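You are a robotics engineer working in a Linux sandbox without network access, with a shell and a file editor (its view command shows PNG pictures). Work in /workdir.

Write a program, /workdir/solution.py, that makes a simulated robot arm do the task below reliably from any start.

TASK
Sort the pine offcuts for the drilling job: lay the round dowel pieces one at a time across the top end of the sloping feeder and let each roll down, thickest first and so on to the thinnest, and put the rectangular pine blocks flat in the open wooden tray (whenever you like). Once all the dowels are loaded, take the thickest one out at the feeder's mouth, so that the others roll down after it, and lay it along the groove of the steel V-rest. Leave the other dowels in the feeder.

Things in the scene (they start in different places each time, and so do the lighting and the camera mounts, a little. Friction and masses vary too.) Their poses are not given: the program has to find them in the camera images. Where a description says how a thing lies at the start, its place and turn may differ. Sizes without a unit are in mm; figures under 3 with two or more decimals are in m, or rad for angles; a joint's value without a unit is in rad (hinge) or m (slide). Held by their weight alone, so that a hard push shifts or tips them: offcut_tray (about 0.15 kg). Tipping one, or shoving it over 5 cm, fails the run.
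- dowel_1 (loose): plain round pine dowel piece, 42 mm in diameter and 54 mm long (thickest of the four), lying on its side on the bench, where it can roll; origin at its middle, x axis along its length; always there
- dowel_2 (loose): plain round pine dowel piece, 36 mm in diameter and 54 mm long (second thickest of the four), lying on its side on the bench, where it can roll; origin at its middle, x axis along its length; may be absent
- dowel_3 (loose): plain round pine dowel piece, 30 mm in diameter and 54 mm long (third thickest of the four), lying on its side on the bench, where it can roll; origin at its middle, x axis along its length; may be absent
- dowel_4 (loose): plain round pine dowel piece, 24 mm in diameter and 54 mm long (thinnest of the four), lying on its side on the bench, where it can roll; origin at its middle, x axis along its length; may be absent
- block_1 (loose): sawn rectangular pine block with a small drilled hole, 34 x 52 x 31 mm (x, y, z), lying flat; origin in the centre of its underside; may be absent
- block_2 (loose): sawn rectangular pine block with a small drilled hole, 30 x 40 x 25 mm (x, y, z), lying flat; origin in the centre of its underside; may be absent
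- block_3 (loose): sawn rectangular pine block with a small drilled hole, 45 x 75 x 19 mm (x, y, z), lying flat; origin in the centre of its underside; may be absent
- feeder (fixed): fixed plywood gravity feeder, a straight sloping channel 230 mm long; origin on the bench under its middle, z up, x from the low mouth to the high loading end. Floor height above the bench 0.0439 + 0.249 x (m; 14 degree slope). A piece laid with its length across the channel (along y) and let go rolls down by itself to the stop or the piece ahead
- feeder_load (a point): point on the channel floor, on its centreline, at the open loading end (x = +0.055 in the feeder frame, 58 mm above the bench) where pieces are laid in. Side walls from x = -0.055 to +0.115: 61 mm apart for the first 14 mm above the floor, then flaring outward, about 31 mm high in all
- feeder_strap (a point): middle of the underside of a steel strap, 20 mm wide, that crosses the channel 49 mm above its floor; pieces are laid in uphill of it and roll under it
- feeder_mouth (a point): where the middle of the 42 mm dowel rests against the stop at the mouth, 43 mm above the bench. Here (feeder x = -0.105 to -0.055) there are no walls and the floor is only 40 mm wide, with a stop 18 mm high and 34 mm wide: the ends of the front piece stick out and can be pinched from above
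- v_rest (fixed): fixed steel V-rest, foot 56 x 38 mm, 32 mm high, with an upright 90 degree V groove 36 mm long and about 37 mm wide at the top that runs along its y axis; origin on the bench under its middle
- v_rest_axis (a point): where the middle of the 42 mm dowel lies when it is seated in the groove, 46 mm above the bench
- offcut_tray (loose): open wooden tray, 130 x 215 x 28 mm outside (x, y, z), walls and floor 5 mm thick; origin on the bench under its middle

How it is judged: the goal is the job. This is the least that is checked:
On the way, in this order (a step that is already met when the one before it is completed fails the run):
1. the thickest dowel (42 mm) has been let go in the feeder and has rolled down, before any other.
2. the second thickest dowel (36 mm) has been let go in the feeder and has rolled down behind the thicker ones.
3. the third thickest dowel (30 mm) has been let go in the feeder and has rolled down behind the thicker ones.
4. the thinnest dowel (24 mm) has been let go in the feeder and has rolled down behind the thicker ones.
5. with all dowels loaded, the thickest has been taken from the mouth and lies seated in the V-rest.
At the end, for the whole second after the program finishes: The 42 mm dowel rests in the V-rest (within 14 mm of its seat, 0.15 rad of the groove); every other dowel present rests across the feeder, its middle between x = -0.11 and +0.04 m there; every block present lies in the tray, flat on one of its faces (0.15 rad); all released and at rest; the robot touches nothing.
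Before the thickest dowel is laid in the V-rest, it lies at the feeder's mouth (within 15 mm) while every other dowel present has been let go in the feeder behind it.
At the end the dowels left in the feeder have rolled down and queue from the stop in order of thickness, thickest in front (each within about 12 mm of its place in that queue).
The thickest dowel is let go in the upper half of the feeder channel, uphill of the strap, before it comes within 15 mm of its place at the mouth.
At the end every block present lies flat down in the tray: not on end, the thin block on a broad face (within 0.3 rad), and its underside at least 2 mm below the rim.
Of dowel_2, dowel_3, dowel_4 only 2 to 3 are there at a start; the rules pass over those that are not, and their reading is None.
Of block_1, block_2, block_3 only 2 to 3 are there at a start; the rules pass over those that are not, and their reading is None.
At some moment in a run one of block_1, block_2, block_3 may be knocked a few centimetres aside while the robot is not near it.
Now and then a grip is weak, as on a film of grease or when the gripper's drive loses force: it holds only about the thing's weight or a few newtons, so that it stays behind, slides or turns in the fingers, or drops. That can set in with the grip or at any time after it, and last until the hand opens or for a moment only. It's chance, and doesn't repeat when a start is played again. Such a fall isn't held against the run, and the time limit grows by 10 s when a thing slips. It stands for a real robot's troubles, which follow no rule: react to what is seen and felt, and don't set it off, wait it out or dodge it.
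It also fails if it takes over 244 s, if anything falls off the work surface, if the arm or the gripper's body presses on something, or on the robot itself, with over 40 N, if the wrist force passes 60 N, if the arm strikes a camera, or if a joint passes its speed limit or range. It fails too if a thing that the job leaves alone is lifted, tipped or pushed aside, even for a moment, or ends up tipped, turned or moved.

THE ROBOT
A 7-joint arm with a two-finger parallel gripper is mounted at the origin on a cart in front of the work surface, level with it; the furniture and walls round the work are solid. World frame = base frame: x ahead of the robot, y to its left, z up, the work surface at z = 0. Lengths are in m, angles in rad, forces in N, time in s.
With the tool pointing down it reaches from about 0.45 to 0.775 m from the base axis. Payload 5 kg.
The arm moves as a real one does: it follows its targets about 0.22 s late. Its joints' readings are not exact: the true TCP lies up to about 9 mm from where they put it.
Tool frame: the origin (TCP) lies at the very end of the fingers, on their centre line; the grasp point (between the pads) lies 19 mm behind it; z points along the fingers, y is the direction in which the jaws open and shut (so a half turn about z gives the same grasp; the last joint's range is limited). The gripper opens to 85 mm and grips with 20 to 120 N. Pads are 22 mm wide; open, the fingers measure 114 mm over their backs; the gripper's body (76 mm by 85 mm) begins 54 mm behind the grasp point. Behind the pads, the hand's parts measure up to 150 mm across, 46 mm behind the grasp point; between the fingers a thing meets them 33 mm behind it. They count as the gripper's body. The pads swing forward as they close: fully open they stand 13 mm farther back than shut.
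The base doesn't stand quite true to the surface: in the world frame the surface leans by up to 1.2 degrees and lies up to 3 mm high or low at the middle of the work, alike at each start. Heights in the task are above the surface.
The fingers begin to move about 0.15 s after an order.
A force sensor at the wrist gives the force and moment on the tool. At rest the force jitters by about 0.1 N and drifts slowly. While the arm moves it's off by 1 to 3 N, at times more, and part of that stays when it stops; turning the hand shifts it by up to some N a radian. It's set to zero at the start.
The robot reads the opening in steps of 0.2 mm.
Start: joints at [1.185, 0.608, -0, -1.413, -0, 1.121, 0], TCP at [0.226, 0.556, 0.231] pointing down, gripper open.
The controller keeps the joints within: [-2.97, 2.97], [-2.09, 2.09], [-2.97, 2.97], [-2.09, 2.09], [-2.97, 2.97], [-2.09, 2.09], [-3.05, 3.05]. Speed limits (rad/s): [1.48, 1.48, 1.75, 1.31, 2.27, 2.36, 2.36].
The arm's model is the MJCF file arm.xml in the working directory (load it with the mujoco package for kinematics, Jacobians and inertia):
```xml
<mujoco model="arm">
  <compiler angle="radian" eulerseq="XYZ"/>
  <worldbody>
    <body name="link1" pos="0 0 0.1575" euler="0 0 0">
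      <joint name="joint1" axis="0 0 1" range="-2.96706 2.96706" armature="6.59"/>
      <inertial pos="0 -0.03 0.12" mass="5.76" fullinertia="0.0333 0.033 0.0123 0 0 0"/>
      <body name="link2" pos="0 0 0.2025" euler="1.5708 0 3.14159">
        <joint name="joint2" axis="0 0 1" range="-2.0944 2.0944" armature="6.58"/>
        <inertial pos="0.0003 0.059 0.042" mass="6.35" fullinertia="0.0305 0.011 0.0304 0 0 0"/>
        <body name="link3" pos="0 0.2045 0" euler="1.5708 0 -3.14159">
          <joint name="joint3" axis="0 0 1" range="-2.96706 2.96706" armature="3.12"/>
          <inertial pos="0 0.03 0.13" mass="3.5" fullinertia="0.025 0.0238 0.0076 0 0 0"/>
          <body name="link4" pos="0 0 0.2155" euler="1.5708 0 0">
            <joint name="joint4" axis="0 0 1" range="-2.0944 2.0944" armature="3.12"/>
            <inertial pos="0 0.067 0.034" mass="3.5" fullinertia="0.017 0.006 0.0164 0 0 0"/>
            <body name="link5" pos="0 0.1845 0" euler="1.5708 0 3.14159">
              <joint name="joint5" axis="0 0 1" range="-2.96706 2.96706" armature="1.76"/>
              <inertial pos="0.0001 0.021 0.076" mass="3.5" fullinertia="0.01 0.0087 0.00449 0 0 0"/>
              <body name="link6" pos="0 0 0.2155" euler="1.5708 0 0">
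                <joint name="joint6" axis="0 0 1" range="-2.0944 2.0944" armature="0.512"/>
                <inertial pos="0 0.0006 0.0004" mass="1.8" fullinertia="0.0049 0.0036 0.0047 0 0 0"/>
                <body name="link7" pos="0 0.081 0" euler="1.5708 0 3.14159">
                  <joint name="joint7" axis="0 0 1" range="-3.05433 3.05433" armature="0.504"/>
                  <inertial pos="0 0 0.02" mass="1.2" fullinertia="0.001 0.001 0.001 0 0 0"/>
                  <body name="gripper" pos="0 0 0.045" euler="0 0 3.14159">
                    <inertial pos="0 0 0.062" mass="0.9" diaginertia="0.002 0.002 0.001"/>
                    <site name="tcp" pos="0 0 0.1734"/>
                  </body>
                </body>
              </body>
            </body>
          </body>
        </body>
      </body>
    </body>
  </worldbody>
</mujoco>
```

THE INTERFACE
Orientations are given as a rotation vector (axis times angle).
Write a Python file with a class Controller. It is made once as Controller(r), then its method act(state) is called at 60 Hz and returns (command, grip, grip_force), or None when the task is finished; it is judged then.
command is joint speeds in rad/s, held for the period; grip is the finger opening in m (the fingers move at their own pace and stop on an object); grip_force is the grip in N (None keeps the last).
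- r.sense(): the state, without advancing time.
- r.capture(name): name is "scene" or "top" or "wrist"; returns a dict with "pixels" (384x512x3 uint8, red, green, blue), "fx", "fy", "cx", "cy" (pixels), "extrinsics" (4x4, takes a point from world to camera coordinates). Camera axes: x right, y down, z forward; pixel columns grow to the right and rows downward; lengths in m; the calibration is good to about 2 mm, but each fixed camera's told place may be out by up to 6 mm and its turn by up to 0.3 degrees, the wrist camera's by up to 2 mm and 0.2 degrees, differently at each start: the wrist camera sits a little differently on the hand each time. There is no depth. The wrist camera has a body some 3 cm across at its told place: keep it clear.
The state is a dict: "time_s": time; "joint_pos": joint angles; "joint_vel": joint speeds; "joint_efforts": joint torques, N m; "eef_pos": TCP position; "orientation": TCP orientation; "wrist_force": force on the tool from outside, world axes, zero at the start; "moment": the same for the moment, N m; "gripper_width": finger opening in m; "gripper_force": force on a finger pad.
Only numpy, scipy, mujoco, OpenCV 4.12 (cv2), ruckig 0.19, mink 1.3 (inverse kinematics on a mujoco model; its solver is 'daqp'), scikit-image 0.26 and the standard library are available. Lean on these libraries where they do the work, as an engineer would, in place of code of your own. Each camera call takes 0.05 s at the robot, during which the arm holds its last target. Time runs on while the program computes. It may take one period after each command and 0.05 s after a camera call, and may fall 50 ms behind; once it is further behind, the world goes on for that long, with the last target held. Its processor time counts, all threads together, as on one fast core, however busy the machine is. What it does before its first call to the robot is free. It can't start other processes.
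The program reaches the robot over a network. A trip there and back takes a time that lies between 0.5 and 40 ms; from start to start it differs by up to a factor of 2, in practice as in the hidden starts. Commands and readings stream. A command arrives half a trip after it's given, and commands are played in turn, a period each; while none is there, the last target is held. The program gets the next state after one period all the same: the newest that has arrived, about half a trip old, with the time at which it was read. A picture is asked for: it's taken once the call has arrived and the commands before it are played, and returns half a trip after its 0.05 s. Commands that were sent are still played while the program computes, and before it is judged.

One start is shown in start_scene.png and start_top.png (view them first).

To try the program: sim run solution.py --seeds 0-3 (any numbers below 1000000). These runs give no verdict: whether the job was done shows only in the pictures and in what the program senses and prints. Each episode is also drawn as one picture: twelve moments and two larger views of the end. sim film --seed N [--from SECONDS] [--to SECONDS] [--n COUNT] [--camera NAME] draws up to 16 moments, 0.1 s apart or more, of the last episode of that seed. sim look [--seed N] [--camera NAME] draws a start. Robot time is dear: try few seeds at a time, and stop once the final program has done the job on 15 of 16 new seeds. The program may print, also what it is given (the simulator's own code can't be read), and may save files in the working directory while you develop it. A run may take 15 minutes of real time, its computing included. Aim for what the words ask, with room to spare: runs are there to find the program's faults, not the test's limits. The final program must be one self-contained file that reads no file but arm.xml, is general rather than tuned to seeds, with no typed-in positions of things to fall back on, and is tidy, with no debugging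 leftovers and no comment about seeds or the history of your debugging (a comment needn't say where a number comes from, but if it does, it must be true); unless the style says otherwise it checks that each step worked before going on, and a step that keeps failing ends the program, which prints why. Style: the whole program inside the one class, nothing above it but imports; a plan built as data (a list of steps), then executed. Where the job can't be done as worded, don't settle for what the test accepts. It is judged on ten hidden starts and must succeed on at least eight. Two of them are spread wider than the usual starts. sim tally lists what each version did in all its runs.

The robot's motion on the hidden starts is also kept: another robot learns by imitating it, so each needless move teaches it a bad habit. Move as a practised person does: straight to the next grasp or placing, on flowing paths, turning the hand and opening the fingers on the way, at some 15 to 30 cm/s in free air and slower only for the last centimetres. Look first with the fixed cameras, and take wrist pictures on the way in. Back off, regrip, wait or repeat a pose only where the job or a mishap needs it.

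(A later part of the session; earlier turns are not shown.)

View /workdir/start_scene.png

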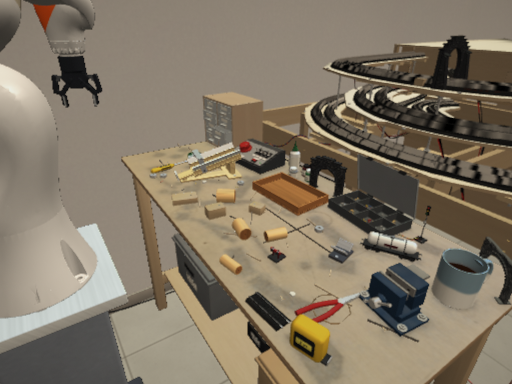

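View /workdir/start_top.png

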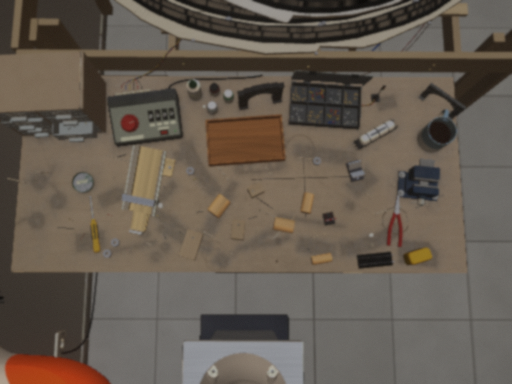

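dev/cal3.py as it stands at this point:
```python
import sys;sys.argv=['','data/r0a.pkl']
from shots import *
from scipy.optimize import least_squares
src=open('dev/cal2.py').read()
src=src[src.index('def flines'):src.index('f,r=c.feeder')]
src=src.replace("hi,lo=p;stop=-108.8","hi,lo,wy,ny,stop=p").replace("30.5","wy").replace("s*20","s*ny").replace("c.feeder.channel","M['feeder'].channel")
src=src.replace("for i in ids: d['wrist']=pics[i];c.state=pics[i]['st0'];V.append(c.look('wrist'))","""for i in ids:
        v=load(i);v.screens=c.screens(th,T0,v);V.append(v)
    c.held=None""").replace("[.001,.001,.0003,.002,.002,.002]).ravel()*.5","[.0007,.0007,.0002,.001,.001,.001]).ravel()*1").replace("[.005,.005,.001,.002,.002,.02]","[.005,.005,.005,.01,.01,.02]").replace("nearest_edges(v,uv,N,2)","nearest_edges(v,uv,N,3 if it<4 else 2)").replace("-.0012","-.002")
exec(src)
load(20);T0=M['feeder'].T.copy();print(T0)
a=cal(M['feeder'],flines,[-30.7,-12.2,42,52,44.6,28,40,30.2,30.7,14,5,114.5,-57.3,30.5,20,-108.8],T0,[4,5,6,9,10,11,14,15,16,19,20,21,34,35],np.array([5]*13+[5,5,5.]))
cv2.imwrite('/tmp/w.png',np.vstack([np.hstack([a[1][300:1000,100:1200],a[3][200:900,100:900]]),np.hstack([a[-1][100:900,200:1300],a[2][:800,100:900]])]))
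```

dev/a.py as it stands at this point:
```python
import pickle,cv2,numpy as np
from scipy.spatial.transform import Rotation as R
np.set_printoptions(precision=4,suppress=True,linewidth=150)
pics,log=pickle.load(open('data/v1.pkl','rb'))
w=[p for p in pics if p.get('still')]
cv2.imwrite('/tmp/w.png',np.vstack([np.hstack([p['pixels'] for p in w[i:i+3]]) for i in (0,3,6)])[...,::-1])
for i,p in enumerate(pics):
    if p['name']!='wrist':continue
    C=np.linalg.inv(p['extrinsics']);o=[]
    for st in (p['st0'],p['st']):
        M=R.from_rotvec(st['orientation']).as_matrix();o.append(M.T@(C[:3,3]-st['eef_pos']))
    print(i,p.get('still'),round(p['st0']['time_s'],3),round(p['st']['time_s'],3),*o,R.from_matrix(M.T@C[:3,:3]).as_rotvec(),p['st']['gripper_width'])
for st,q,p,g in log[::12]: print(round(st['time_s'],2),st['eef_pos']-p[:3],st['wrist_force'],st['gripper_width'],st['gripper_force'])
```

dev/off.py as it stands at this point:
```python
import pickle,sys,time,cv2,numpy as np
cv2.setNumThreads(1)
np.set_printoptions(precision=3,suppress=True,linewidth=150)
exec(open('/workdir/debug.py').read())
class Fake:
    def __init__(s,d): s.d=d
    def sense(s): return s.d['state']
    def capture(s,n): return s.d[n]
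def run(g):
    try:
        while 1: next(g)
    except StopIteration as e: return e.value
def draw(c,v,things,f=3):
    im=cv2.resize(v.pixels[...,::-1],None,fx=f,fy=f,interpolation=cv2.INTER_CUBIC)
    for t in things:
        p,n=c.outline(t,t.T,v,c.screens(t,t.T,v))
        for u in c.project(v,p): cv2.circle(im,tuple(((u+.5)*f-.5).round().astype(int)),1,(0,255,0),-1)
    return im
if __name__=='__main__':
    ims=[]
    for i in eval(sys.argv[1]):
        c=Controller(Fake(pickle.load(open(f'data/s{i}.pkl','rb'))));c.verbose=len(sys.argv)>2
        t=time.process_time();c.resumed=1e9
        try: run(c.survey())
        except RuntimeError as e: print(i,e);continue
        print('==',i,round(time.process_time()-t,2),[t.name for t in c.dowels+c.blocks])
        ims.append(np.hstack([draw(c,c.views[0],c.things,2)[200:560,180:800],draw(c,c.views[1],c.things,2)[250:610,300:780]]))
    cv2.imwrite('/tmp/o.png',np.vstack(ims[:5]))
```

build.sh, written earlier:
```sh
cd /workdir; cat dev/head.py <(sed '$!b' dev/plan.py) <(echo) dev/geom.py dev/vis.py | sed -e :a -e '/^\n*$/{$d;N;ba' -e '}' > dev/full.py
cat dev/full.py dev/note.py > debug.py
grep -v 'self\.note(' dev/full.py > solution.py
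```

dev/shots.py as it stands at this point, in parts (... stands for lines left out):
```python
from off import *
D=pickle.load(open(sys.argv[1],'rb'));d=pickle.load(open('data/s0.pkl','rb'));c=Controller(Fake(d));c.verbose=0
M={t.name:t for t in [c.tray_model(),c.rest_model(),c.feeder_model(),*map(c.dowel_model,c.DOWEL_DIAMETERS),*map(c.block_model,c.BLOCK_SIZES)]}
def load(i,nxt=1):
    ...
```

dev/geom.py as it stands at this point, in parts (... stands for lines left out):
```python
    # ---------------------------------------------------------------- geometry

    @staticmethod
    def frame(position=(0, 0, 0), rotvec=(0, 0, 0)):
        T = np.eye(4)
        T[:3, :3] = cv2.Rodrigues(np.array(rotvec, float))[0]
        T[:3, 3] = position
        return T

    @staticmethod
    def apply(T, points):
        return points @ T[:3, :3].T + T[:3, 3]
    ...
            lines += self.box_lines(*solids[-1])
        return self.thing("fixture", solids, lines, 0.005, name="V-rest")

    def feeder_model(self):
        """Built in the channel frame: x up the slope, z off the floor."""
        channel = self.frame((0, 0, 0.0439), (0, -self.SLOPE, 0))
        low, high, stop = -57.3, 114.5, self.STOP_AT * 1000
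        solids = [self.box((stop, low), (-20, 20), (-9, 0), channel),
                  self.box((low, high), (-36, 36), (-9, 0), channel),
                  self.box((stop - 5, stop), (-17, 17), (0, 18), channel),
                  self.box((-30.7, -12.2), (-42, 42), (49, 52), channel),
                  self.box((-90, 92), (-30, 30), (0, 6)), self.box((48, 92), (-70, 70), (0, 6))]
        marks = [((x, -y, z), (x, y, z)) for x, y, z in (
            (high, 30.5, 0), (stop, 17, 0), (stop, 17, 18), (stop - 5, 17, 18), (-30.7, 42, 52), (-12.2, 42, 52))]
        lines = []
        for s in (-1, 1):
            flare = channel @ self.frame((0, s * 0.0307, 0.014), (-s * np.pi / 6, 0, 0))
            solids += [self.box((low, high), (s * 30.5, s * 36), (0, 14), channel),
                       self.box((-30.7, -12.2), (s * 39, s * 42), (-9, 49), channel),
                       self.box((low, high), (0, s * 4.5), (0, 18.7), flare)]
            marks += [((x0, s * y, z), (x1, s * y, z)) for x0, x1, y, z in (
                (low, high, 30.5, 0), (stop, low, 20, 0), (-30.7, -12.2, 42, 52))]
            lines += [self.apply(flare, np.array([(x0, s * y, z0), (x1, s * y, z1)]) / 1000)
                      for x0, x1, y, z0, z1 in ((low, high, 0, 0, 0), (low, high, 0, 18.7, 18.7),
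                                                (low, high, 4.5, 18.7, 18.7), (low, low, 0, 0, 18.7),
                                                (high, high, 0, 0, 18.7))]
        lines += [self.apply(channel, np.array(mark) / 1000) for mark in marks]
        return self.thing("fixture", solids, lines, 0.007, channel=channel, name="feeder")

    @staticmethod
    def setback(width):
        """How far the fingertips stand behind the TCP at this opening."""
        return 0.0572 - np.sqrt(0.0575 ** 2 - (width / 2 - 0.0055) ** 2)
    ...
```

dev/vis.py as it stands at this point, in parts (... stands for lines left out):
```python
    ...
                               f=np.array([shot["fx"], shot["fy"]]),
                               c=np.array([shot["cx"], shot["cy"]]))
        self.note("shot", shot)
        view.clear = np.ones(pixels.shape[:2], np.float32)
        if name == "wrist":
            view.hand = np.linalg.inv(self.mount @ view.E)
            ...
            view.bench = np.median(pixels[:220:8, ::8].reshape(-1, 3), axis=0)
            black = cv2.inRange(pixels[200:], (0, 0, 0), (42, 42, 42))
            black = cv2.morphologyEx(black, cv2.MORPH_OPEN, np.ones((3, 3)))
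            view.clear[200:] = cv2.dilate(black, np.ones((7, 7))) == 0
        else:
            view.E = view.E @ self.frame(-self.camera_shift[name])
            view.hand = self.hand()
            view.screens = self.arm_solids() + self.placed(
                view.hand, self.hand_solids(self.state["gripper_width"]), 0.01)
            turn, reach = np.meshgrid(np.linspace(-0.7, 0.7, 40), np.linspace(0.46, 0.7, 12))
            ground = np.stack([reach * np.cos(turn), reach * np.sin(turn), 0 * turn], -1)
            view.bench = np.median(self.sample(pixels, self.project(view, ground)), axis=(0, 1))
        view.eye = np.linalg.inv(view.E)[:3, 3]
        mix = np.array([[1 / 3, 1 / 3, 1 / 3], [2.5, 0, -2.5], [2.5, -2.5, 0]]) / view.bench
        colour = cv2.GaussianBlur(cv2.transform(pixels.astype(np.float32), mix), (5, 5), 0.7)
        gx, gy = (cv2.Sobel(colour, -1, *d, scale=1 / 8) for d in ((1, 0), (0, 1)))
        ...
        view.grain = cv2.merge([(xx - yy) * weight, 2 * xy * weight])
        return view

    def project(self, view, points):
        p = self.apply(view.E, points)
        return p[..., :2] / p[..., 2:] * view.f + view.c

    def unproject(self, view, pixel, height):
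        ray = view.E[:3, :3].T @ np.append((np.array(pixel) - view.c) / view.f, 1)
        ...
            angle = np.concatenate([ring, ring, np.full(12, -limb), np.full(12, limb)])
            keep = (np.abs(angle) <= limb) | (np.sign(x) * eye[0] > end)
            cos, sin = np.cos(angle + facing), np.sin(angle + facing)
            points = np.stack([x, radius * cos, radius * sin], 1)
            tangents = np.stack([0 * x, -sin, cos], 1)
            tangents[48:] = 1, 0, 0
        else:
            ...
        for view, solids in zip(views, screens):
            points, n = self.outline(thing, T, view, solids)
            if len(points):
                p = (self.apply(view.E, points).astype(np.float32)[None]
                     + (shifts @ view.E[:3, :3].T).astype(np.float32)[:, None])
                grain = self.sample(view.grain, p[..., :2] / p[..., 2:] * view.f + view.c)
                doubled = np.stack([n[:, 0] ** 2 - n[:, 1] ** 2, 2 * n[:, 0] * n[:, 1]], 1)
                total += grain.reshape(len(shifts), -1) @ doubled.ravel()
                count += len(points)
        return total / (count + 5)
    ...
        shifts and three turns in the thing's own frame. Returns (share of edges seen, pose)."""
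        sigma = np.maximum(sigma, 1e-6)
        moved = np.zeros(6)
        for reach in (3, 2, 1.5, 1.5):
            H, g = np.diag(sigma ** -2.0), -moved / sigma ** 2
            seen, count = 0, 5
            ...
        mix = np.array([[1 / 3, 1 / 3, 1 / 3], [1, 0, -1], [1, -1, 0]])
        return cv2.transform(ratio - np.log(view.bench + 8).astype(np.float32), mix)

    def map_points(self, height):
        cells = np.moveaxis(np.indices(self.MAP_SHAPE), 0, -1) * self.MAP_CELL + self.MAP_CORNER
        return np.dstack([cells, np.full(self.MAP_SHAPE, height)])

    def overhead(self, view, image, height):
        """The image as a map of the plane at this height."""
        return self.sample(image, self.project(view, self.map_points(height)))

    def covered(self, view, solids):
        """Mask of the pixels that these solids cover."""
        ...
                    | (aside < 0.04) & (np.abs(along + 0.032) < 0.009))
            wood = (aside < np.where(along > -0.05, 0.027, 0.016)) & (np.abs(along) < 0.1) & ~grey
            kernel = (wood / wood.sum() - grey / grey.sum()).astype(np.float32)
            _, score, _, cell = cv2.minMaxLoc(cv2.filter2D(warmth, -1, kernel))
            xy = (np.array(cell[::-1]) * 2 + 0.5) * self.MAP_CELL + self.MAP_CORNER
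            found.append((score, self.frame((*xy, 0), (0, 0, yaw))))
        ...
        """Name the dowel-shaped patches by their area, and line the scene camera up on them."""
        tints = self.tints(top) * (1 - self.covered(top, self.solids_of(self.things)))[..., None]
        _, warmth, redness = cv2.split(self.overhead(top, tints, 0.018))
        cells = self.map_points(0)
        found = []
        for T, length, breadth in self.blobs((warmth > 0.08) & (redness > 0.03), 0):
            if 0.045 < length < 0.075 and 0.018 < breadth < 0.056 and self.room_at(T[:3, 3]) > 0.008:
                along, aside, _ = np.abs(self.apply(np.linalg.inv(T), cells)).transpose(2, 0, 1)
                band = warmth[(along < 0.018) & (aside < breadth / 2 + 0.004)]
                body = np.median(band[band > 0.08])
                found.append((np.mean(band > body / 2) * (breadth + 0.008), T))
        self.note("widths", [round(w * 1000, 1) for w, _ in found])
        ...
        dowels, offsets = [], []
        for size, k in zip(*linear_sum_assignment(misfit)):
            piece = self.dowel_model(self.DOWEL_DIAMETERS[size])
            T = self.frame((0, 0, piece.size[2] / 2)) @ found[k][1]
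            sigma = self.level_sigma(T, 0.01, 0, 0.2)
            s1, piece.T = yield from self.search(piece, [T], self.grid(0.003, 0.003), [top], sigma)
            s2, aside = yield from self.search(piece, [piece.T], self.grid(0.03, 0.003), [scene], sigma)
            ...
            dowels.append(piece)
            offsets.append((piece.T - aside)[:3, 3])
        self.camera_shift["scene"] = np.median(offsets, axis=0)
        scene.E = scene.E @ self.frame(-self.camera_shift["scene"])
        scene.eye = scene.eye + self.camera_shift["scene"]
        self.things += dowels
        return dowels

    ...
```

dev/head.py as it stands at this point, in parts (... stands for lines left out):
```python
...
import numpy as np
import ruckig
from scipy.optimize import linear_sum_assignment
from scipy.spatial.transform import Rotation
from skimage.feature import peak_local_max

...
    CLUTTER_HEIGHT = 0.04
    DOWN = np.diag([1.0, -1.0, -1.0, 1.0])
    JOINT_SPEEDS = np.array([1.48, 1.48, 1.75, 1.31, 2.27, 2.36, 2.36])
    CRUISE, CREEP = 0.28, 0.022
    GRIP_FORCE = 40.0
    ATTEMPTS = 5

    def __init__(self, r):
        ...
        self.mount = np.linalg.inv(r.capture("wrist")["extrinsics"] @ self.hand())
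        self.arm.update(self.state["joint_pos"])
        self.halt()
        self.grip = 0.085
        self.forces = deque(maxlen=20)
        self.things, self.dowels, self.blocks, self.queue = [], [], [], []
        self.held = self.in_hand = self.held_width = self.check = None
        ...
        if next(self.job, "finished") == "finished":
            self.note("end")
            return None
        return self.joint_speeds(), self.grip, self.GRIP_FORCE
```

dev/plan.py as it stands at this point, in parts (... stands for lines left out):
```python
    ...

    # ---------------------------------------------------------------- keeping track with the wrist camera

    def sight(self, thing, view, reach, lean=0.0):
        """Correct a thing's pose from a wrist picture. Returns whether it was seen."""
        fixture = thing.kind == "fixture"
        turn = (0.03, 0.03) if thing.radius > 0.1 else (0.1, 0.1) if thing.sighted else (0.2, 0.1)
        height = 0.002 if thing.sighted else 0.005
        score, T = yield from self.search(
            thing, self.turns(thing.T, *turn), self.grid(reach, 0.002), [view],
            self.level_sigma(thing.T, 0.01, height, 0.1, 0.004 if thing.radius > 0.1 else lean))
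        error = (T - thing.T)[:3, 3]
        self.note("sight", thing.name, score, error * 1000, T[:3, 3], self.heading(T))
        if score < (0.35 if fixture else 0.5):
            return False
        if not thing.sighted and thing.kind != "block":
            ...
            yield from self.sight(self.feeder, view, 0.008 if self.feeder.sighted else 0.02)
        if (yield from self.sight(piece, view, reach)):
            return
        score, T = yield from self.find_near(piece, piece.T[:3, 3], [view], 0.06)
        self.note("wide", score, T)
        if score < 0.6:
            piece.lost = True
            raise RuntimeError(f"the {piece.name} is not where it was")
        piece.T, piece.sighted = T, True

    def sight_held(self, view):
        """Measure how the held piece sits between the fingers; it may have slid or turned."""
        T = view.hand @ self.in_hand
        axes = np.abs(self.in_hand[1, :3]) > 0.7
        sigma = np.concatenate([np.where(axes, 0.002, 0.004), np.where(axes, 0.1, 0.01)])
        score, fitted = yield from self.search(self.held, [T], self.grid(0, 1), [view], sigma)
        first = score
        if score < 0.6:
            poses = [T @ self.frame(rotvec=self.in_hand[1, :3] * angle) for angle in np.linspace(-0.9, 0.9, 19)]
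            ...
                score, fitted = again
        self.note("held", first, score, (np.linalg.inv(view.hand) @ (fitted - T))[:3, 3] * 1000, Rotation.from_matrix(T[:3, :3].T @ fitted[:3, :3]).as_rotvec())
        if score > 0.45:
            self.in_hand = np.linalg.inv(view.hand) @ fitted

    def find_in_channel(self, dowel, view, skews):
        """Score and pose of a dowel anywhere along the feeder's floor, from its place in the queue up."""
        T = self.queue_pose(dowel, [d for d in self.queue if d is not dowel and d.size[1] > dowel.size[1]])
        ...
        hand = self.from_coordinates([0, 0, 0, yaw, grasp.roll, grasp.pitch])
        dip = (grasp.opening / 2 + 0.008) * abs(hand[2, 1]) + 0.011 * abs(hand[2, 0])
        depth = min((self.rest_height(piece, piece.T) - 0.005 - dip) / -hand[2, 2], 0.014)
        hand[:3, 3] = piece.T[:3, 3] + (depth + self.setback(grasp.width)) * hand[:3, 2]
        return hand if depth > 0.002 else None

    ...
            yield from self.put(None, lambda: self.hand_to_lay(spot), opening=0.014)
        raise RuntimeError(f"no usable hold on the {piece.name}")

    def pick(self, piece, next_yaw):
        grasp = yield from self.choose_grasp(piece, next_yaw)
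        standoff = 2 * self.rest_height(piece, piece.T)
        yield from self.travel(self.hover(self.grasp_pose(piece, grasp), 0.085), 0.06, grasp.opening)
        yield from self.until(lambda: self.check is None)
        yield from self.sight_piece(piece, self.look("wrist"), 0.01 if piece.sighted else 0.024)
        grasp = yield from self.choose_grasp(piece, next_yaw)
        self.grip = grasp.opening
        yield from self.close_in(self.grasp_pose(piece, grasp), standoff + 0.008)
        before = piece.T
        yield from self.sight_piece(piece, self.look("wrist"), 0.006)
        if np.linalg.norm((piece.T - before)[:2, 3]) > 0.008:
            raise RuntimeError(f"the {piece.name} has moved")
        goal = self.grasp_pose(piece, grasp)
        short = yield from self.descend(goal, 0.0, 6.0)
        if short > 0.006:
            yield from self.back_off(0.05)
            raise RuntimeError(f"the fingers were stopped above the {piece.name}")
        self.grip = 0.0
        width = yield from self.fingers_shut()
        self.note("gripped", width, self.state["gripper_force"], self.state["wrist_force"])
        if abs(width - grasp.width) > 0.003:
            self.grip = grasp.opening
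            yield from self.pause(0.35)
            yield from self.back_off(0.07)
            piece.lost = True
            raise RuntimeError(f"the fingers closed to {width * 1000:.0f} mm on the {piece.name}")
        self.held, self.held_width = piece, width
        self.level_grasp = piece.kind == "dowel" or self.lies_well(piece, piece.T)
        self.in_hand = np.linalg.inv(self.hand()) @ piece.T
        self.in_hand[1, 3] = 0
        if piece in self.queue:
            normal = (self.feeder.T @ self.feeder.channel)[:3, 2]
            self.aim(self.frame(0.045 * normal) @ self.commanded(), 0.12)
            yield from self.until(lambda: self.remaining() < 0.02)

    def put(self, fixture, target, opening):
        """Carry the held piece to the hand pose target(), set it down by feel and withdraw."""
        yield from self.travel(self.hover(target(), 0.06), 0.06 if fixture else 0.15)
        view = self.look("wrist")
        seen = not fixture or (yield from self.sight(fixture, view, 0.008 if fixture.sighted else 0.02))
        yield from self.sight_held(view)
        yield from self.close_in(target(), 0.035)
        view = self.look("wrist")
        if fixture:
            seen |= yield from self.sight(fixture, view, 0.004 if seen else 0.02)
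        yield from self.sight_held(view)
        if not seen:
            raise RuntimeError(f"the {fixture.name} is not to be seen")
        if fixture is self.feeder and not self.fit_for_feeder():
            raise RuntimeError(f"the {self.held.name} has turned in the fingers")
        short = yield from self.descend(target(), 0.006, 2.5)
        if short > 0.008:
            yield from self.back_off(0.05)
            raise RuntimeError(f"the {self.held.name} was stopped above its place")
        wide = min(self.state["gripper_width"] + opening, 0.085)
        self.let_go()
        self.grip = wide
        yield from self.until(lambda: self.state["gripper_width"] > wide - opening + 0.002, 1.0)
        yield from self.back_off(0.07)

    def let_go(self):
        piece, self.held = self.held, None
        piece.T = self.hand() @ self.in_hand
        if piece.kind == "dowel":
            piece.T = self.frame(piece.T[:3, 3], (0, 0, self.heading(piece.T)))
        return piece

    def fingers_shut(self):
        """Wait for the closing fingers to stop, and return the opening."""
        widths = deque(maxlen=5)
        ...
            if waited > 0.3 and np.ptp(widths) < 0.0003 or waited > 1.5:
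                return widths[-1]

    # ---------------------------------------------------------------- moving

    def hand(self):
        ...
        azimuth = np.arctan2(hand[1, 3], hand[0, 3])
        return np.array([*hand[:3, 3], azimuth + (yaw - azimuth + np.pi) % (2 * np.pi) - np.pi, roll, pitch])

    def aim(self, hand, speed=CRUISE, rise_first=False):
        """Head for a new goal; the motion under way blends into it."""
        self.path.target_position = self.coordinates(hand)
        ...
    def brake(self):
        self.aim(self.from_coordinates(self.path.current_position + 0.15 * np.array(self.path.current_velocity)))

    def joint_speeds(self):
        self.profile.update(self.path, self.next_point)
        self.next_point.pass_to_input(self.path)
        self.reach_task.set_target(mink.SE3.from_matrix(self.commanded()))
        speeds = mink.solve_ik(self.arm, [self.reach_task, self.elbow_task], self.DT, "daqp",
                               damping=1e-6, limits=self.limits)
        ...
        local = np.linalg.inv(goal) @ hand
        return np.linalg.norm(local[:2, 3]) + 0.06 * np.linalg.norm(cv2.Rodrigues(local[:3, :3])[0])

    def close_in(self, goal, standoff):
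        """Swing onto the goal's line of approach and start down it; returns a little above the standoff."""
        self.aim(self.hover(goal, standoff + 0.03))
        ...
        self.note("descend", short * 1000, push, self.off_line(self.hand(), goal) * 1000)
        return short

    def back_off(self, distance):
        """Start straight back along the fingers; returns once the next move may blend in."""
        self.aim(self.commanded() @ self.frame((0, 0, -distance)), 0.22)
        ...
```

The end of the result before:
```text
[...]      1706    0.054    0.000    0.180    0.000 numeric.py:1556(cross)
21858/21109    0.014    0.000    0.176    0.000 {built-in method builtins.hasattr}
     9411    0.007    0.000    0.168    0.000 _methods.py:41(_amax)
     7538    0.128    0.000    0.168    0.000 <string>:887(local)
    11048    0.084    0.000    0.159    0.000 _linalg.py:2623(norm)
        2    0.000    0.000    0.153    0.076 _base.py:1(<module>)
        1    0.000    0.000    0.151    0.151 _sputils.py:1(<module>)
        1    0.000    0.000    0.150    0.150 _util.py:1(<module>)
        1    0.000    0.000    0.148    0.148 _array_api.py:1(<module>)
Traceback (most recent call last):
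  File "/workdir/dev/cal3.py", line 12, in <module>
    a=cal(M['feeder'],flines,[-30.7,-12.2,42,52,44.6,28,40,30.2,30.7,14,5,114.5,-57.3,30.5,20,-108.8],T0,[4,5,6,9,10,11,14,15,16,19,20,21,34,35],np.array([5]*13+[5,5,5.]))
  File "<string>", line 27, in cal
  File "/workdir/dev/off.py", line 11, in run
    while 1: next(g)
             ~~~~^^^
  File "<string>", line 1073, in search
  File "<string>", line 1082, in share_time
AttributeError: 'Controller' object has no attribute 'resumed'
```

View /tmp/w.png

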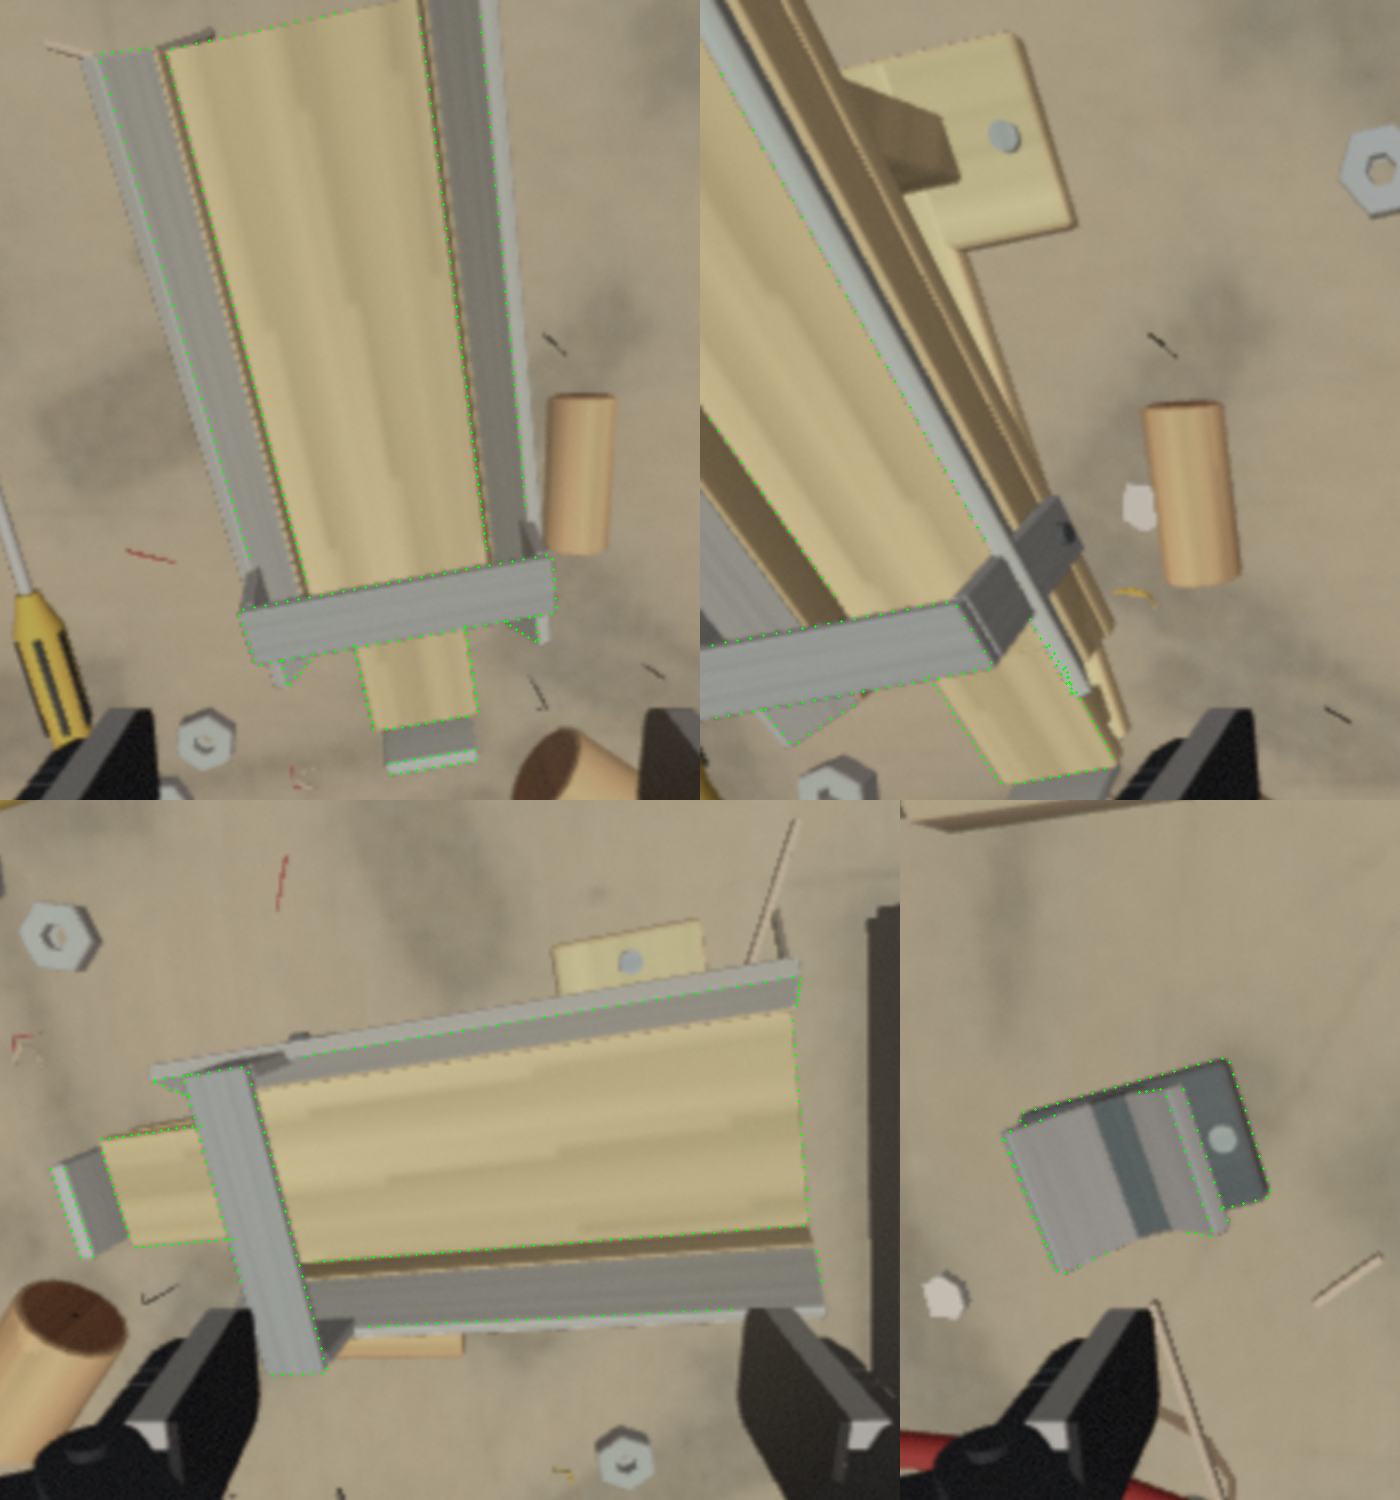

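```bash
cd /workdir; sed -i 's/c.verbose=0$/c.verbose=0;c.resumed=1e9/' dev/shots.py; export OMP_NUM_THREADS=1 OPENBLAS_NUM_THREADS=1; python dev/cal3.py
```

```text
[[ 0.981  0.195 -0.015  0.548]
 [-0.195  0.981  0.003  0.261]
 [ 0.016  0.001  1.     0.007]
 [ 0.     0.     0.     1.   ]]
[ -31.3  -12.8   42.5   50.3   44.8   26.5   40.6   28.1   31.6   11.6    5.8  115.7  -58.1   30.3   19.6 -107.8] [-0.001 -0.001 -0.001  0.002 -0.002  0.001] 0.1273880923955124
[[ 0.041 -0.192  0.069  0.2   -1.083 -0.11 ]
 [-0.212  0.149 -0.023  0.184  0.341 -2.226]
 [ 0.601  0.689 -0.19  -0.223 -0.085  0.203]
 [ 0.462  0.456 -0.288 -0.171  0.044  0.216]
 [-0.104  0.082 -0.122 -0.102  0.111 -0.928]
 [ 0.154 -0.294 -0.091  0.211  0.076  0.503]
 [ 0.076 -0.119 -0.002 -0.041  0.196 -0.037]
 [-0.1    0.024 -0.004 -0.079 -0.013 -0.578]
 [ 0.108 -0.275  0.088  0.189  0.02   0.308]
 [ 0.054 -0.138  0.154  0.037  0.052  0.029]
 [-0.108  0.008  0.025 -0.169  0.03  -0.67 ]
 [ 0.138 -0.096 -0.034  0.105  0.046  0.571]
 [-2.648 -0.049  0.299 -0.372 -0.242  0.358]
 [-2.965  0.255  0.076  0.169 -0.148  0.025]]
```

```bash
cd /workdir; python - <<'E'
s=open('dev/geom.py').read()
a=s.index('    def feeder_model');b=s.index('    @staticmethod\n    def setback')
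s=s[:a]+'''    def feeder_model(self):
        """Built in the channel frame: x up the slope, z off the floor."""
        channel = self.frame((0, 0, 0.0439), (0, -self.SLOPE, 0))
        low, high, stop, strap = -58, 116, self.STOP_AT * 1000, (-31.5, -12.7)
        solids = [self.box((stop, low), (-20, 20), (-9, 0), channel),
                  self.box((low, high), (-36, 36), (-9, 0), channel),
                  self.box((stop - 5, stop), (-17, 17), (0, 18), channel),
                  self.box(strap, (-42.5, 42.5), (49, 52.7), channel),
                  self.box((-90, 92), (-30, 30), (0, 6)), self.box((48, 92), (-70, 70), (0, 6))]
        marks = [((x, -y, z), (x, y, z)) for x, y, z in (
            (high, 30.5, 0), (stop, 17, 0), (stop, 17, 18), (stop - 5, 17, 18),
            (strap[0], 42.5, 52.7), (strap[1], 42.5, 52.7))]
        lines = []
        for s in (-1, 1):
            flare = channel @ self.frame((0, s * 0.0315, 0.014), (-s * 0.505, 0, 0))
            solids += [self.box((low, high), (s * 30.5, s * 36), (0, 13), channel),
                       self.box(strap, (s * 39, s * 42.5), (-9, 49), channel),
                       self.box((low, high), (0, s * 4.5), (0, 18.8), flare)]
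            marks += [((x0, s * y, z), (x1, s * y, z)) for x0, x1, y, z in (
                (low, high, 30.5, 0), (stop, low, 20, 0), (*strap, 42.5, 52.7))]
            lines += [self.apply(flare, np.array([(x0, s * y, z0), (x1, s * y, z1)]) / 1000)
                      for x0, x1, y, z0, z1 in ((low, high, 0, 0, 0), (low, high, 0, 18.8, 18.8),
                                                (low, high, 4.5, 18.8, 18.8), (low, low, 0, 0, 18.8),
                                                (high, high, 0, 0, 18.8))]
        lines += [self.apply(channel, np.array(mark) / 1000) for mark in marks]
        return self.thing("fixture", solids, lines, 0.007, channel=channel, name="feeder")

'''+s[b:]
open('dev/geom.py','w').write(s)

s=open('dev/vis.py').read()
s=s.replace('''            points = np.stack([x, radius * cos, radius * sin], 1)
''','''            chamfer = 0.0004 * (np.arange(72) < 48)
            points = np.stack([x - np.sign(x) * chamfer, (radius - chamfer) * cos, (radius - chamfer) * sin], 1)
''')
s=s.replace('''            view.clear[200:] = cv2''','''            black[70:] = np.maximum.accumulate(black[70:])
            view.clear[200:] = cv2''')
s=s.replace('''                p = (self.apply(view.E, points).astype(np.float32)[None]
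                     + (shifts @ view.E[:3, :3].T).astype(np.float32)[:, None])
                grain = self.sample(view.grain, p[..., :2] / p[..., 2:] * view.f + view.c)
''','''                u, v, w = (np.float32(view.P[:, :3] @ shifts.T)[:, :, None]
                           + np.float32(self.apply(view.P, points).T)[:, None])
                grain = cv2.remap(view.grain, u / w, v / w, cv2.INTER_LINEAR)
''').replace("@ doubled.ravel()","@ np.float32(doubled.ravel())")
s=s.replace('''        view.eye = np.linalg.inv(view.E)[:3, 3]
''','')
s=s.replace('''            view.E = view.E @ self.frame(-self.camera_shift[name])
''','')
s=s.replace('''        view.clear = np.ones(''','''        self.move_camera(view, self.camera_shift.get(name, np.zeros(3)))
        view.clear = np.ones(''')
s=s.replace('''        p = self.apply(view.E, points)
        return p[..., :2] / p[..., 2:] * view.f + view.c
''','''        p = self.apply(view.P, points)
        return p[..., :2] / p[..., 2:]
''')
s=s.replace('''    def project(self''','''    def move_camera(self, view, shift):
        view.E = view.E @ self.frame(-shift)
        view.P = np.vstack([view.f[:, None] * view.E[:2] + view.c[:, None] * view.E[2], view.E[2]])
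        view.eye = np.linalg.inv(view.E)[:3, 3]

    def project(self''')
s=s.replace('''        scene.E = scene.E @ self.frame(-self.camera_shift["scene"])
        scene.eye = scene.eye + self.camera_shift["scene"]
''','''        self.move_camera(scene, self.camera_shift["scene"])
''')
s=s.replace('''            _, score, _, cell = cv2.minMaxLoc(cv2.filter2D(warmth, -1, kernel))''','''            _, score, _, cell = cv2.minMaxLoc(fftconvolve(warmth, kernel[::-1, ::-1], "same"))''')
s=s.replace('''        return self.sample(image, self.project(view, self.map_points(height)))
''','''        cell, (x, y) = self.MAP_CELL, self.MAP_CORNER
        plane = np.array([[0, cell, x], [cell, 0, y], [0, 0, height], [0, 0, 1]])
        return cv2.warpPerspective(image, view.P @ plane, self.MAP_SHAPE[::-1],
                                   flags=cv2.WARP_INVERSE_MAP | cv2.INTER_LINEAR)
''')
a=s.index('    def map_points');b=s.index('    def overhead');s=s[:a]+s[b:]
s=s.replace('''        cells = self.map_points(0)
''','')
s=s.replace('''                along, aside, _ = np.abs(self.apply(np.linalg.inv(T), cells)).transpose(2, 0, 1)
                band = warmth[(along < 0.018) & (aside < breadth / 2 + 0.004)]
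''','''                across = self.grid(1, 0.02, (0.018 * T[:3, 0], (breadth / 2 + 0.004) * T[:3, 1]))
                band = self.sample(tints, self.project(top, across + T[:3, 3])[None])[0, :, 1]
''').replace("self.blobs((warmth > 0.08) & (redness > 0.03), 0)","self.blobs((warmth > 0.08) & (redness > 0.03), 0.018)")
s=s.replace('''            T = self.frame((0, 0, piece.size[2] / 2)) @ found[k][1]
''','''            T = found[k][1]
            T[2, 3] = piece.size[2] / 2
''')
s=s.replace("for reach in (3, 2, 1.5, 1.5):",'for reach in (5, 3, 2, 1.5, 1.5) if views[0].name == "wrist" else (3, 2, 1.5):')
open('dev/vis.py','w').write(s)

s=open('dev/head.py').read()
s=s.replace("from scipy.spatial","from scipy.signal import fftconvolve\nfrom scipy.spatial")
s=s.replace('''    CRUISE, CREEP = 0.28, 0.022
    GRIP_FORCE = 40.0
''','''    CRUISE = 0.28
    LIGHT_GRIP, FIRM_GRIP = 20.0, 40.0
''').replace("self.grip = 0.085","self.grip, self.grip_force = 0.085, self.LIGHT_GRIP").replace("self.grip, self.GRIP_FORCE","self.grip, self.grip_force")
s=s.replace("        self.forces = deque","        self.pad_centre = 0.0\n        self.forces = deque")
open('dev/head.py','w').write(s)

s=open('dev/plan.py').read()
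a=s.index('    def sight(self');b=s.index('        error = (T - thing.T)')
s=s[:a]+'''    def sight(self, thing, view, reach, lean=0.0):
        """Correct a thing's pose from a wrist picture. Returns whether it was seen."""
        large = thing.radius > 0.1
        turn = (0 if thing.sighted else 0.02, 0.02) if large else (0.1 if thing.sighted else 0.2, 0.1)
        ray = thing.T[:3, 3] - view.eye
        rises = (0,) if not large else (0, -0.003, 0.003) if thing.sighted else (0, -0.005, 0.005)
        poses = [self.frame(rise * ray / ray[2]) @ T for rise in rises for T in self.turns(thing.T, *turn)]
        score, T = yield from self.search(
            thing, poses, self.grid(reach, 0.002), [view],
            self.level_sigma(thing.T, 0.01, 0.004, 0.1, 0.008 if large else lean), tries=2 if large else 1)
'''+s[b:]
s=s.replace("if score < (0.35 if fixture else 0.5):",'if score < (0.4 if thing.kind == "fixture" else 0.5):')
s=s.replace('''        score, T = yield from self.find_near(piece, piece.T[:3, 3], [view], 0.06)
''','''        score, T = yield from self.find_lost(piece, [view])
''').replace('''        piece.T, piece.sighted = T, True

    def sight_held''','''        piece.T, piece.sighted = T, True

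    def sight_held''')
s=s.replace('''        score, fitted = yield from self.search(self.held, [T], self.grid(0, 1), [view], sigma)
''','''        sideways = np.linspace(-0.003, 0.003, 9)[:, None] * view.hand[:3, 1]
        shifts = (sideways[:, None] + self.grid(0.002, 0.001, view.hand[:3, [0, 2]].T)).reshape(-1, 3)
        score, fitted = yield from self.search(self.held, [T], shifts, [view], sigma)
        T = self.frame(((fitted - T)[:3, 3] @ view.hand[:3, 1]) * view.hand[:3, 1]) @ T
''')
s=s.replace('''            self.in_hand = np.linalg.inv(view.hand) @ fitted
''','''            self.in_hand = np.linalg.inv(view.hand) @ fitted
            self.pad_centre = self.in_hand[1, 3]
''').replace("self.in_hand[1, 3] = 0\n","self.in_hand[1, 3] = self.pad_centre\n")
s=s.replace("+ (depth + self.setback(grasp.width)) * hand[:3, 2]","+ hand[:3, :3] @ (0, -self.pad_centre, depth + self.setback(grasp.width))")
a=s.index('    def pick(self');b=s.index('    def let_go')
s=s[:a]+'''    def pick(self, piece, next_yaw):
        """Sweep to a piece, correcting the aim from two pictures on the way in, and grip it."""
        grasp = yield from self.choose_grasp(piece, next_yaw)
        yield from self.travel(self.hover(self.grasp_pose(piece, grasp), 0.085), 0.09, grasp.opening)
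        yield from self.until(lambda: self.check is None)
        yield from self.sight_piece(piece, self.look("wrist"), 0.01 if piece.sighted else 0.024)
        grasp = yield from self.choose_grasp(piece, next_yaw)
        goal = self.grasp_pose(piece, grasp)
        yield from self.travel(self.hover(goal, 0.085), 0.09, grasp.opening)
        yield from self.close_in(goal, 2 * self.rest_height(piece, piece.T) + 0.003, 0.04)
        before = piece.T
        yield from self.sight_piece(piece, self.look("wrist"), 0.008)
        if np.linalg.norm((piece.T - before)[:2, 3]) > 0.01:
            raise RuntimeError(f"the {piece.name} has moved")
        if (yield from self.descend(self.grasp_pose(piece, grasp), 0.0, 5.0)) > 0.006:
            yield from self.back_off(0.05)
            raise RuntimeError(f"the fingers were stopped above the {piece.name}")
        width = yield from self.close_fingers(grasp.width)
        self.note("gripped", width, self.state["gripper_force"], self.state["wrist_force"])
        if abs(width - grasp.width) > 0.003:
            self.grip = grasp.opening
            yield from self.pause(0.35)
            yield from self.back_off(0.07)
            piece.lost = True
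            raise RuntimeError(f"the fingers closed to {width * 1000:.0f} mm on the {piece.name}")
        self.held, self.held_width = piece, width
        self.level_grasp = piece.kind == "dowel" or self.lies_well(piece, piece.T)
        self.in_hand = np.linalg.inv(self.hand()) @ piece.T
        self.in_hand[1, 3] = self.pad_centre
        way_out = (self.feeder.T @ self.feeder.channel)[:3, 2] if piece in self.queue else -self.hand()[:3, 2]
        self.aim(self.frame(0.05 * way_out) @ self.commanded(), 0.22)
        yield from self.pause(0.12)
        self.grip_force = self.FIRM_GRIP
        yield from self.until(lambda: self.remaining() < 0.035)

    def put(self, fixture, target, opening):
        """Carry the held piece to the hand pose target(), set it down by feel and withdraw."""
        yield from self.travel(self.hover(target(), 0.06), 0.09)
        view = self.look("wrist")
        seen = not fixture or (yield from self.sight(fixture, view, 0.008 if fixture.sighted else 0.018))
        yield from self.sight_held(view)
        yield from self.close_in(target(), 0.032, 0.012)
        view = self.look("wrist")
        if fixture:
            seen |= yield from self.sight(fixture, view, 0.004 if seen else 0.018)
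        yield from self.sight_held(view)
        if not seen:
            raise RuntimeError(f"the {fixture.name} is not to be seen")
        if fixture is self.feeder and not self.fit_for_feeder():
            raise RuntimeError(f"the {self.held.name} has turned in the fingers")
        if (yield from self.descend(target(), 0.004, 2.5)) > 0.009:
            yield from self.back_off(0.05)
            raise RuntimeError(f"the {self.held.name} was stopped above its place")
        width = self.state["gripper_width"]
        self.let_go()
        self.grip = min(width + opening, 0.085)
        yield from self.until(lambda: self.state["gripper_width"] > width + 0.002, 1.0)
        yield from self.back_off(0.07)

'''+s[b:]
s=s.replace('''        piece, self.held = self.held, None
''','''        piece, self.held, self.grip_force = self.held, None, self.LIGHT_GRIP
''')
a=s.index('    def fingers_shut');b=s.index('    # ---------------------------------------------------------------- moving')
s=s[:a]+'''    def close_fingers(self, expected):
        """Close briskly to near the expected width and gently from there, since the pads swing
        forward and would press the piece into its support. Returns the opening at which they stop."""
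        for width in np.arange(expected + 0.005, expected - 0.008, -0.001):
            self.grip = width
            yield
        self.grip = 0.0
        widths = deque(maxlen=5)
        for _ in range(90):
            yield
            widths.append(self.state["gripper_width"])
            if len(widths) == 5 and np.ptp(widths) < 0.0003 and widths[-1] < expected + 0.003:
                break
        return widths[-1]

'''+s[b:]
a=s.index('    def aim(self');b=s.index('    def halt')
s=s[:a]+'''    def aim(self, hand, speed=CRUISE, rise_first=False, line=None):
        """Head for a new goal; the motion under way blends into it."""
        self.line = line
        self.path.target_position = self.coordinates(hand)
        modes = [ruckig.Synchronization.No if line else ruckig.Synchronization.Time] * 6
        if rise_first:
            modes[2] = ruckig.Synchronization.No
        self.path.per_dof_synchronization = modes
        way = np.subtract(self.path.target_position[:3], self.path.current_position[:3])
        share = (np.abs(way).max() + 1e-9) / (np.linalg.norm(way) + 1e-9)
        self.path.max_velocity = [speed * share] * 3 + [1.6, 0.7, 0.7]

    def glide(self):
        """Move the aim down the line of approach, ever more slowly. It passes the standoff only once
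        the hand is on the line."""
        line = self.line
        off = self.off_line(self.commanded(), line.goal)
        floor = line.stop if off < 0.003 else line.standoff + off
        speed = np.clip(line.creep + 4.5 * (line.gap - 0.002), line.creep, 0.16)
        line.gap = max(line.gap - speed * self.DT, min(floor, line.gap))
        self.aim(line.goal @ self.frame((0, 0, -line.gap)), line=line)

'''+s[b:]
s=s.replace('''    def joint_speeds(self):
''','''    def joint_speeds(self):
        if self.line:
            self.glide()
''')
a=s.index('    def close_in');b=s.index('    def back_off')
s=s[:a]+'''    def close_in(self, goal, standoff, creep):
        """Swing onto the goal's line of approach and start down it as far as the standoff. Returns
        while the hand is still on its way there."""
        hover = self.hover(goal, standoff + 0.025)
        self.aim(hover, rise_first=hover[2, 3] > self.path.current_position[2])
        yield from self.until(lambda: self.off_line(self.commanded(), goal) < 0.02)
        gap = (goal - self.commanded())[:3, 3] @ goal[:3, 2] - 0.1 * abs(self.path.current_velocity[2])
        self.line = SimpleNamespace(goal=goal, gap=max(gap, standoff), standoff=standoff, stop=standoff, creep=creep)
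        yield from self.until(lambda: self.off_line(self.hand(), goal) < 0.03
                              and (goal - self.hand())[:3, 3] @ goal[:3, 2] < standoff + 0.05)

    def descend(self, goal, beyond, touch):
        """Carry on down to a little beyond the corrected goal, or until the hand feels this force.
        Returns how far short of the goal it stopped."""
        down, line = goal[:3, 2], self.line
        line.gap += (goal - line.goal)[:3, 3] @ down
        line.goal, line.stop = goal, -beyond
        rest, deadline = np.median(self.forces, axis=0), self.state["time_s"] + 5
        while True:
            yield
            short = (goal - self.hand())[:3, 3] @ down
            push = (rest - self.state["wrist_force"]) @ down
            if push > touch + 4 * (short > 0.008):
                self.halt()
                break
            if push < 1.5:
                rest = np.median(self.forces, axis=0)
            if short < 0.0015 - beyond or self.state["time_s"] > deadline:
                break
        self.note("descend", short * 1000, push, self.off_line(self.hand(), goal) * 1000)
        return short

'''+s[b:]
open('dev/plan.py','w').write(s)
E
bash dev/build.sh; export OMP_NUM_THREADS=1 OPENBLAS_NUM_THREADS=1; python dev/off.py "range(16)" v | grep -E "==|width"; cat > dev/re.py <<'E'
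E
rm dev/re.py; cat > dev/replay.py <<'E'
from shots import *
c.verbose=1;c.feeder=M['feeder'];c.room_corner=np.zeros(2)
for n,ids in (('feeder',[4,5,9,10,19,20,34,35]),('tray',[24,25,31,32]),('V-rest',[36,37])):
    load(ids[0],0);T=M[n].T.copy();M[n].sighted=False
    for i in ids:
        v=load(i,0);M[n].T=T;t=time.process_time();run(c.sight(M[n],v,.008 if M[n].sighted else .018));T=M[n].T;print('      ',i,round(time.process_time()-t,3),T[2,:2])
        if c.held: run(c.sight_held(v))
E
python dev/replay.py data/r0a.pkl
```

```text
0.15 #1 widths [23.8, 39.5, 27.9, 32.8]
== 0 1.83 ['42 mm dowel', '36 mm dowel', '30 mm dowel', '24 mm dowel', '75 mm block', '52 mm block']
0.15 #1 widths [29.5, 23.2, 36.0, 41.5]
== 1 1.86 ['42 mm dowel', '36 mm dowel', '30 mm dowel', '24 mm dowel', '75 mm block', '40 mm block']
0.15 #1 widths [25.9, 41.6, 35.6]
== 2 1.83 ['42 mm dowel', '36 mm dowel', '24 mm dowel', '75 mm block', '52 mm block', '40 mm block']
0.15 #1 widths [40.0, 28.6, 23.1]
== 3 2.14 ['42 mm dowel', '30 mm dowel', '24 mm dowel', '52 mm block', '40 mm block']
0.15 #1 widths [43.7, 25.5, 31.5]
== 4 2.07 ['42 mm dowel', '30 mm dowel', '24 mm dowel', '75 mm block', '52 mm block', '40 mm block']
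0.15 #1 widths [36.0, 42.2, 23.8]
== 5 1.83 ['42 mm dowel', '36 mm dowel', '24 mm dowel', '52 mm block', '40 mm block']
0.15 #1 widths [23.1, 29.8, 41.7, 35.3]
== 6 2.08 ['42 mm dowel', '36 mm dowel', '30 mm dowel', '24 mm dowel', '52 mm block', '40 mm block']
0.15 #1 widths [41.3, 29.6, 35.4]
== 7 1.97 ['42 mm dowel', '36 mm dowel', '30 mm dowel', '75 mm block', '52 mm block', '40 mm block']
0.15 #1 widths [24.8, 42.5, 36.6]
== 8 1.84 ['42 mm dowel', '36 mm dowel', '24 mm dowel', '52 mm block', '75 mm block']
0.15 #1 widths [23.9, 41.2, 35.5, 29.4]
== 9 2.8 ['42 mm dowel', '36 mm dowel', '30 mm dowel', '24 mm dowel', '52 mm block', '75 mm block']
0.15 #1 widths [29.5, 41.4, 23.4]
== 10 3.04 ['42 mm dowel', '30 mm dowel', '24 mm dowel', '75 mm block', '40 mm block']
0.15 #1 widths [34.1, 23.1, 39.7]
== 11 2.3 ['42 mm dowel', '36 mm dowel', '24 mm dowel', '52 mm block', '40 mm block']
0.15 #1 widths [23.1, 35.0, 28.8, 40.1]
== 12 2.03 ['42 mm dowel', '36 mm dowel', '30 mm dowel', '24 mm dowel', '75 mm block', '40 mm block', '52 mm block']
0.15 #1 widths [23.7, 42.0, 29.5, 35.5]
== 13 1.63 ['42 mm dowel', '36 mm dowel', '30 mm dowel', '24 mm dowel', '40 mm block', '52 mm block']
0.15 #1 widths [23.3, 40.5, 34.1, 28.6]
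== 14 1.91 ['42 mm dowel', '36 mm dowel', '30 mm dowel', '24 mm dowel', '52 mm block', '75 mm block']
0.15 #1 widths [41.7, 34.8, 28.1]
== 15 2.19 ['42 mm dowel', '36 mm dowel', '30 mm dowel', '75 mm block', '52 mm block', '40 mm block']
11.33 #1 sight feeder 0.8557 [1.583 4.676 5.121] [0.548 0.26  0.004] -0.1959
       4 0.088 [ 0.009 -0.001]
11.33 #1 held 0.7573 0.7573 [ 0.268 -0.    -1.536] [-0.    -0.008 -0.001]
11.78 #2 sight feeder 0.8568 [-0.037  0.796  0.037] [0.548 0.26  0.004] -0.197
       5 0.044 [0.007 0.004]
11.78 #2 held 0.4909 0.6663 [ 2.797  0.6   -7.819] [-0.     0.027 -0.001]
18.79 #3 sight feeder 0.8673 [ 0.922 -0.113 -0.172] [0.549 0.26  0.004] -0.1957
       9 0.047 [0.015 0.002]
18.79 #3 held 0.7335 0.7335 [ 1.383 -0.    -2.037] [0.    0.032 0.004]
19.12 #4 sight feeder 0.8614 [-0.593 -0.171 -0.151] [0.548 0.26  0.004] -0.1966
       10 0.042 [0.012 0.001]
19.12 #4 held 0.7303 0.7303 [ 1.046 -0.    -2.041] [ 0.    -0.002  0.001]
34.66 #5 sight feeder 0.8591 [ 0.008 -0.493  0.228] [0.548 0.26  0.004] -0.1959
       19 0.046 [ 0.013 -0.001]
34.66 #5 held 0.726 0.726 [ 0.898 -0.    -2.718] [0.    0.028 0.   ]
34.94 #6 sight feeder 0.8759 [-0.11   0.312 -0.123] [0.548 0.26  0.004] -0.1977
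       20 0.043 [ 0.012 -0.001]
34.94 #6 held 0.7244 0.7244 [ 1.215 -0.    -2.563] [-0.    -0.001 -0.002]
54.83 #7 sight feeder 0.7764 [-1.96   0.075  1.095] [0.546 0.26  0.005] -0.1943
       34 0.044 [ 0.013 -0.   ]
55.12 #8 sight feeder 0.8233 [-0.528  0.77  -0.801] [0.545 0.261 0.004] -0.1951
       35 0.044 [0.015 0.003]
42.58 #10 sight tray 0.6647 [2.136 3.511 6.492] [ 0.66  -0.016  0.004] 3.0435
       24 0.038 [0.002 0.002]
42.58 #10 held 0.7918 0.7918 [ 0.224 -0.    -0.179] [-0.014 -0.    -0.001]
42.90 #11 sight tray 0.669 [-0.14  -0.77   0.713] [ 0.66  -0.016  0.004] 3.0414
       25 0.025 [0.005 0.003]
42.90 #11 held 0.8139 0.8139 [ 0.008 -0.    -0.06 ] [ 0.001 -0.001  0.001]
51.45 #12 sight tray 0.6299 [-2.411  2.939  0.075] [ 0.657 -0.013  0.004] 3.0408
       31 0.028 [-0.002  0.001]
51.45 #12 held 0.8321 0.8321 [ 0.305 -0.    -0.439] [-0.003 -0.002  0.006]
51.77 #13 sight tray 0.6858 [-0.01   0.205 -0.045] [ 0.657 -0.013  0.004] 3.0397
       32 0.026 [-0.009 -0.002]
51.77 #13 held 0.8162 0.8162 [ 0.021 -0.     0.075] [-0.001  0.001  0.001]
60.55 #15 sight V-rest 0.6723 [-6.56  -1.205 -0.03 ] [ 0.606 -0.375 -0.002] 0.217
       36 0.02 [-0. -0.]
60.55 #15 held 0.773 0.773 [-1.912 -0.     2.929] [-0.     0.001  0.001]
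60.82 #16 sight V-rest 0.7387 [0.239 1.084 1.464] [ 0.606 -0.374 -0.001] 0.2215
       37 0.013 [-0. -0.]
60.82 #16 held 0.7773 0.7773 [ 0.258  0.    -0.485] [-0.     0.002 -0.001]
```

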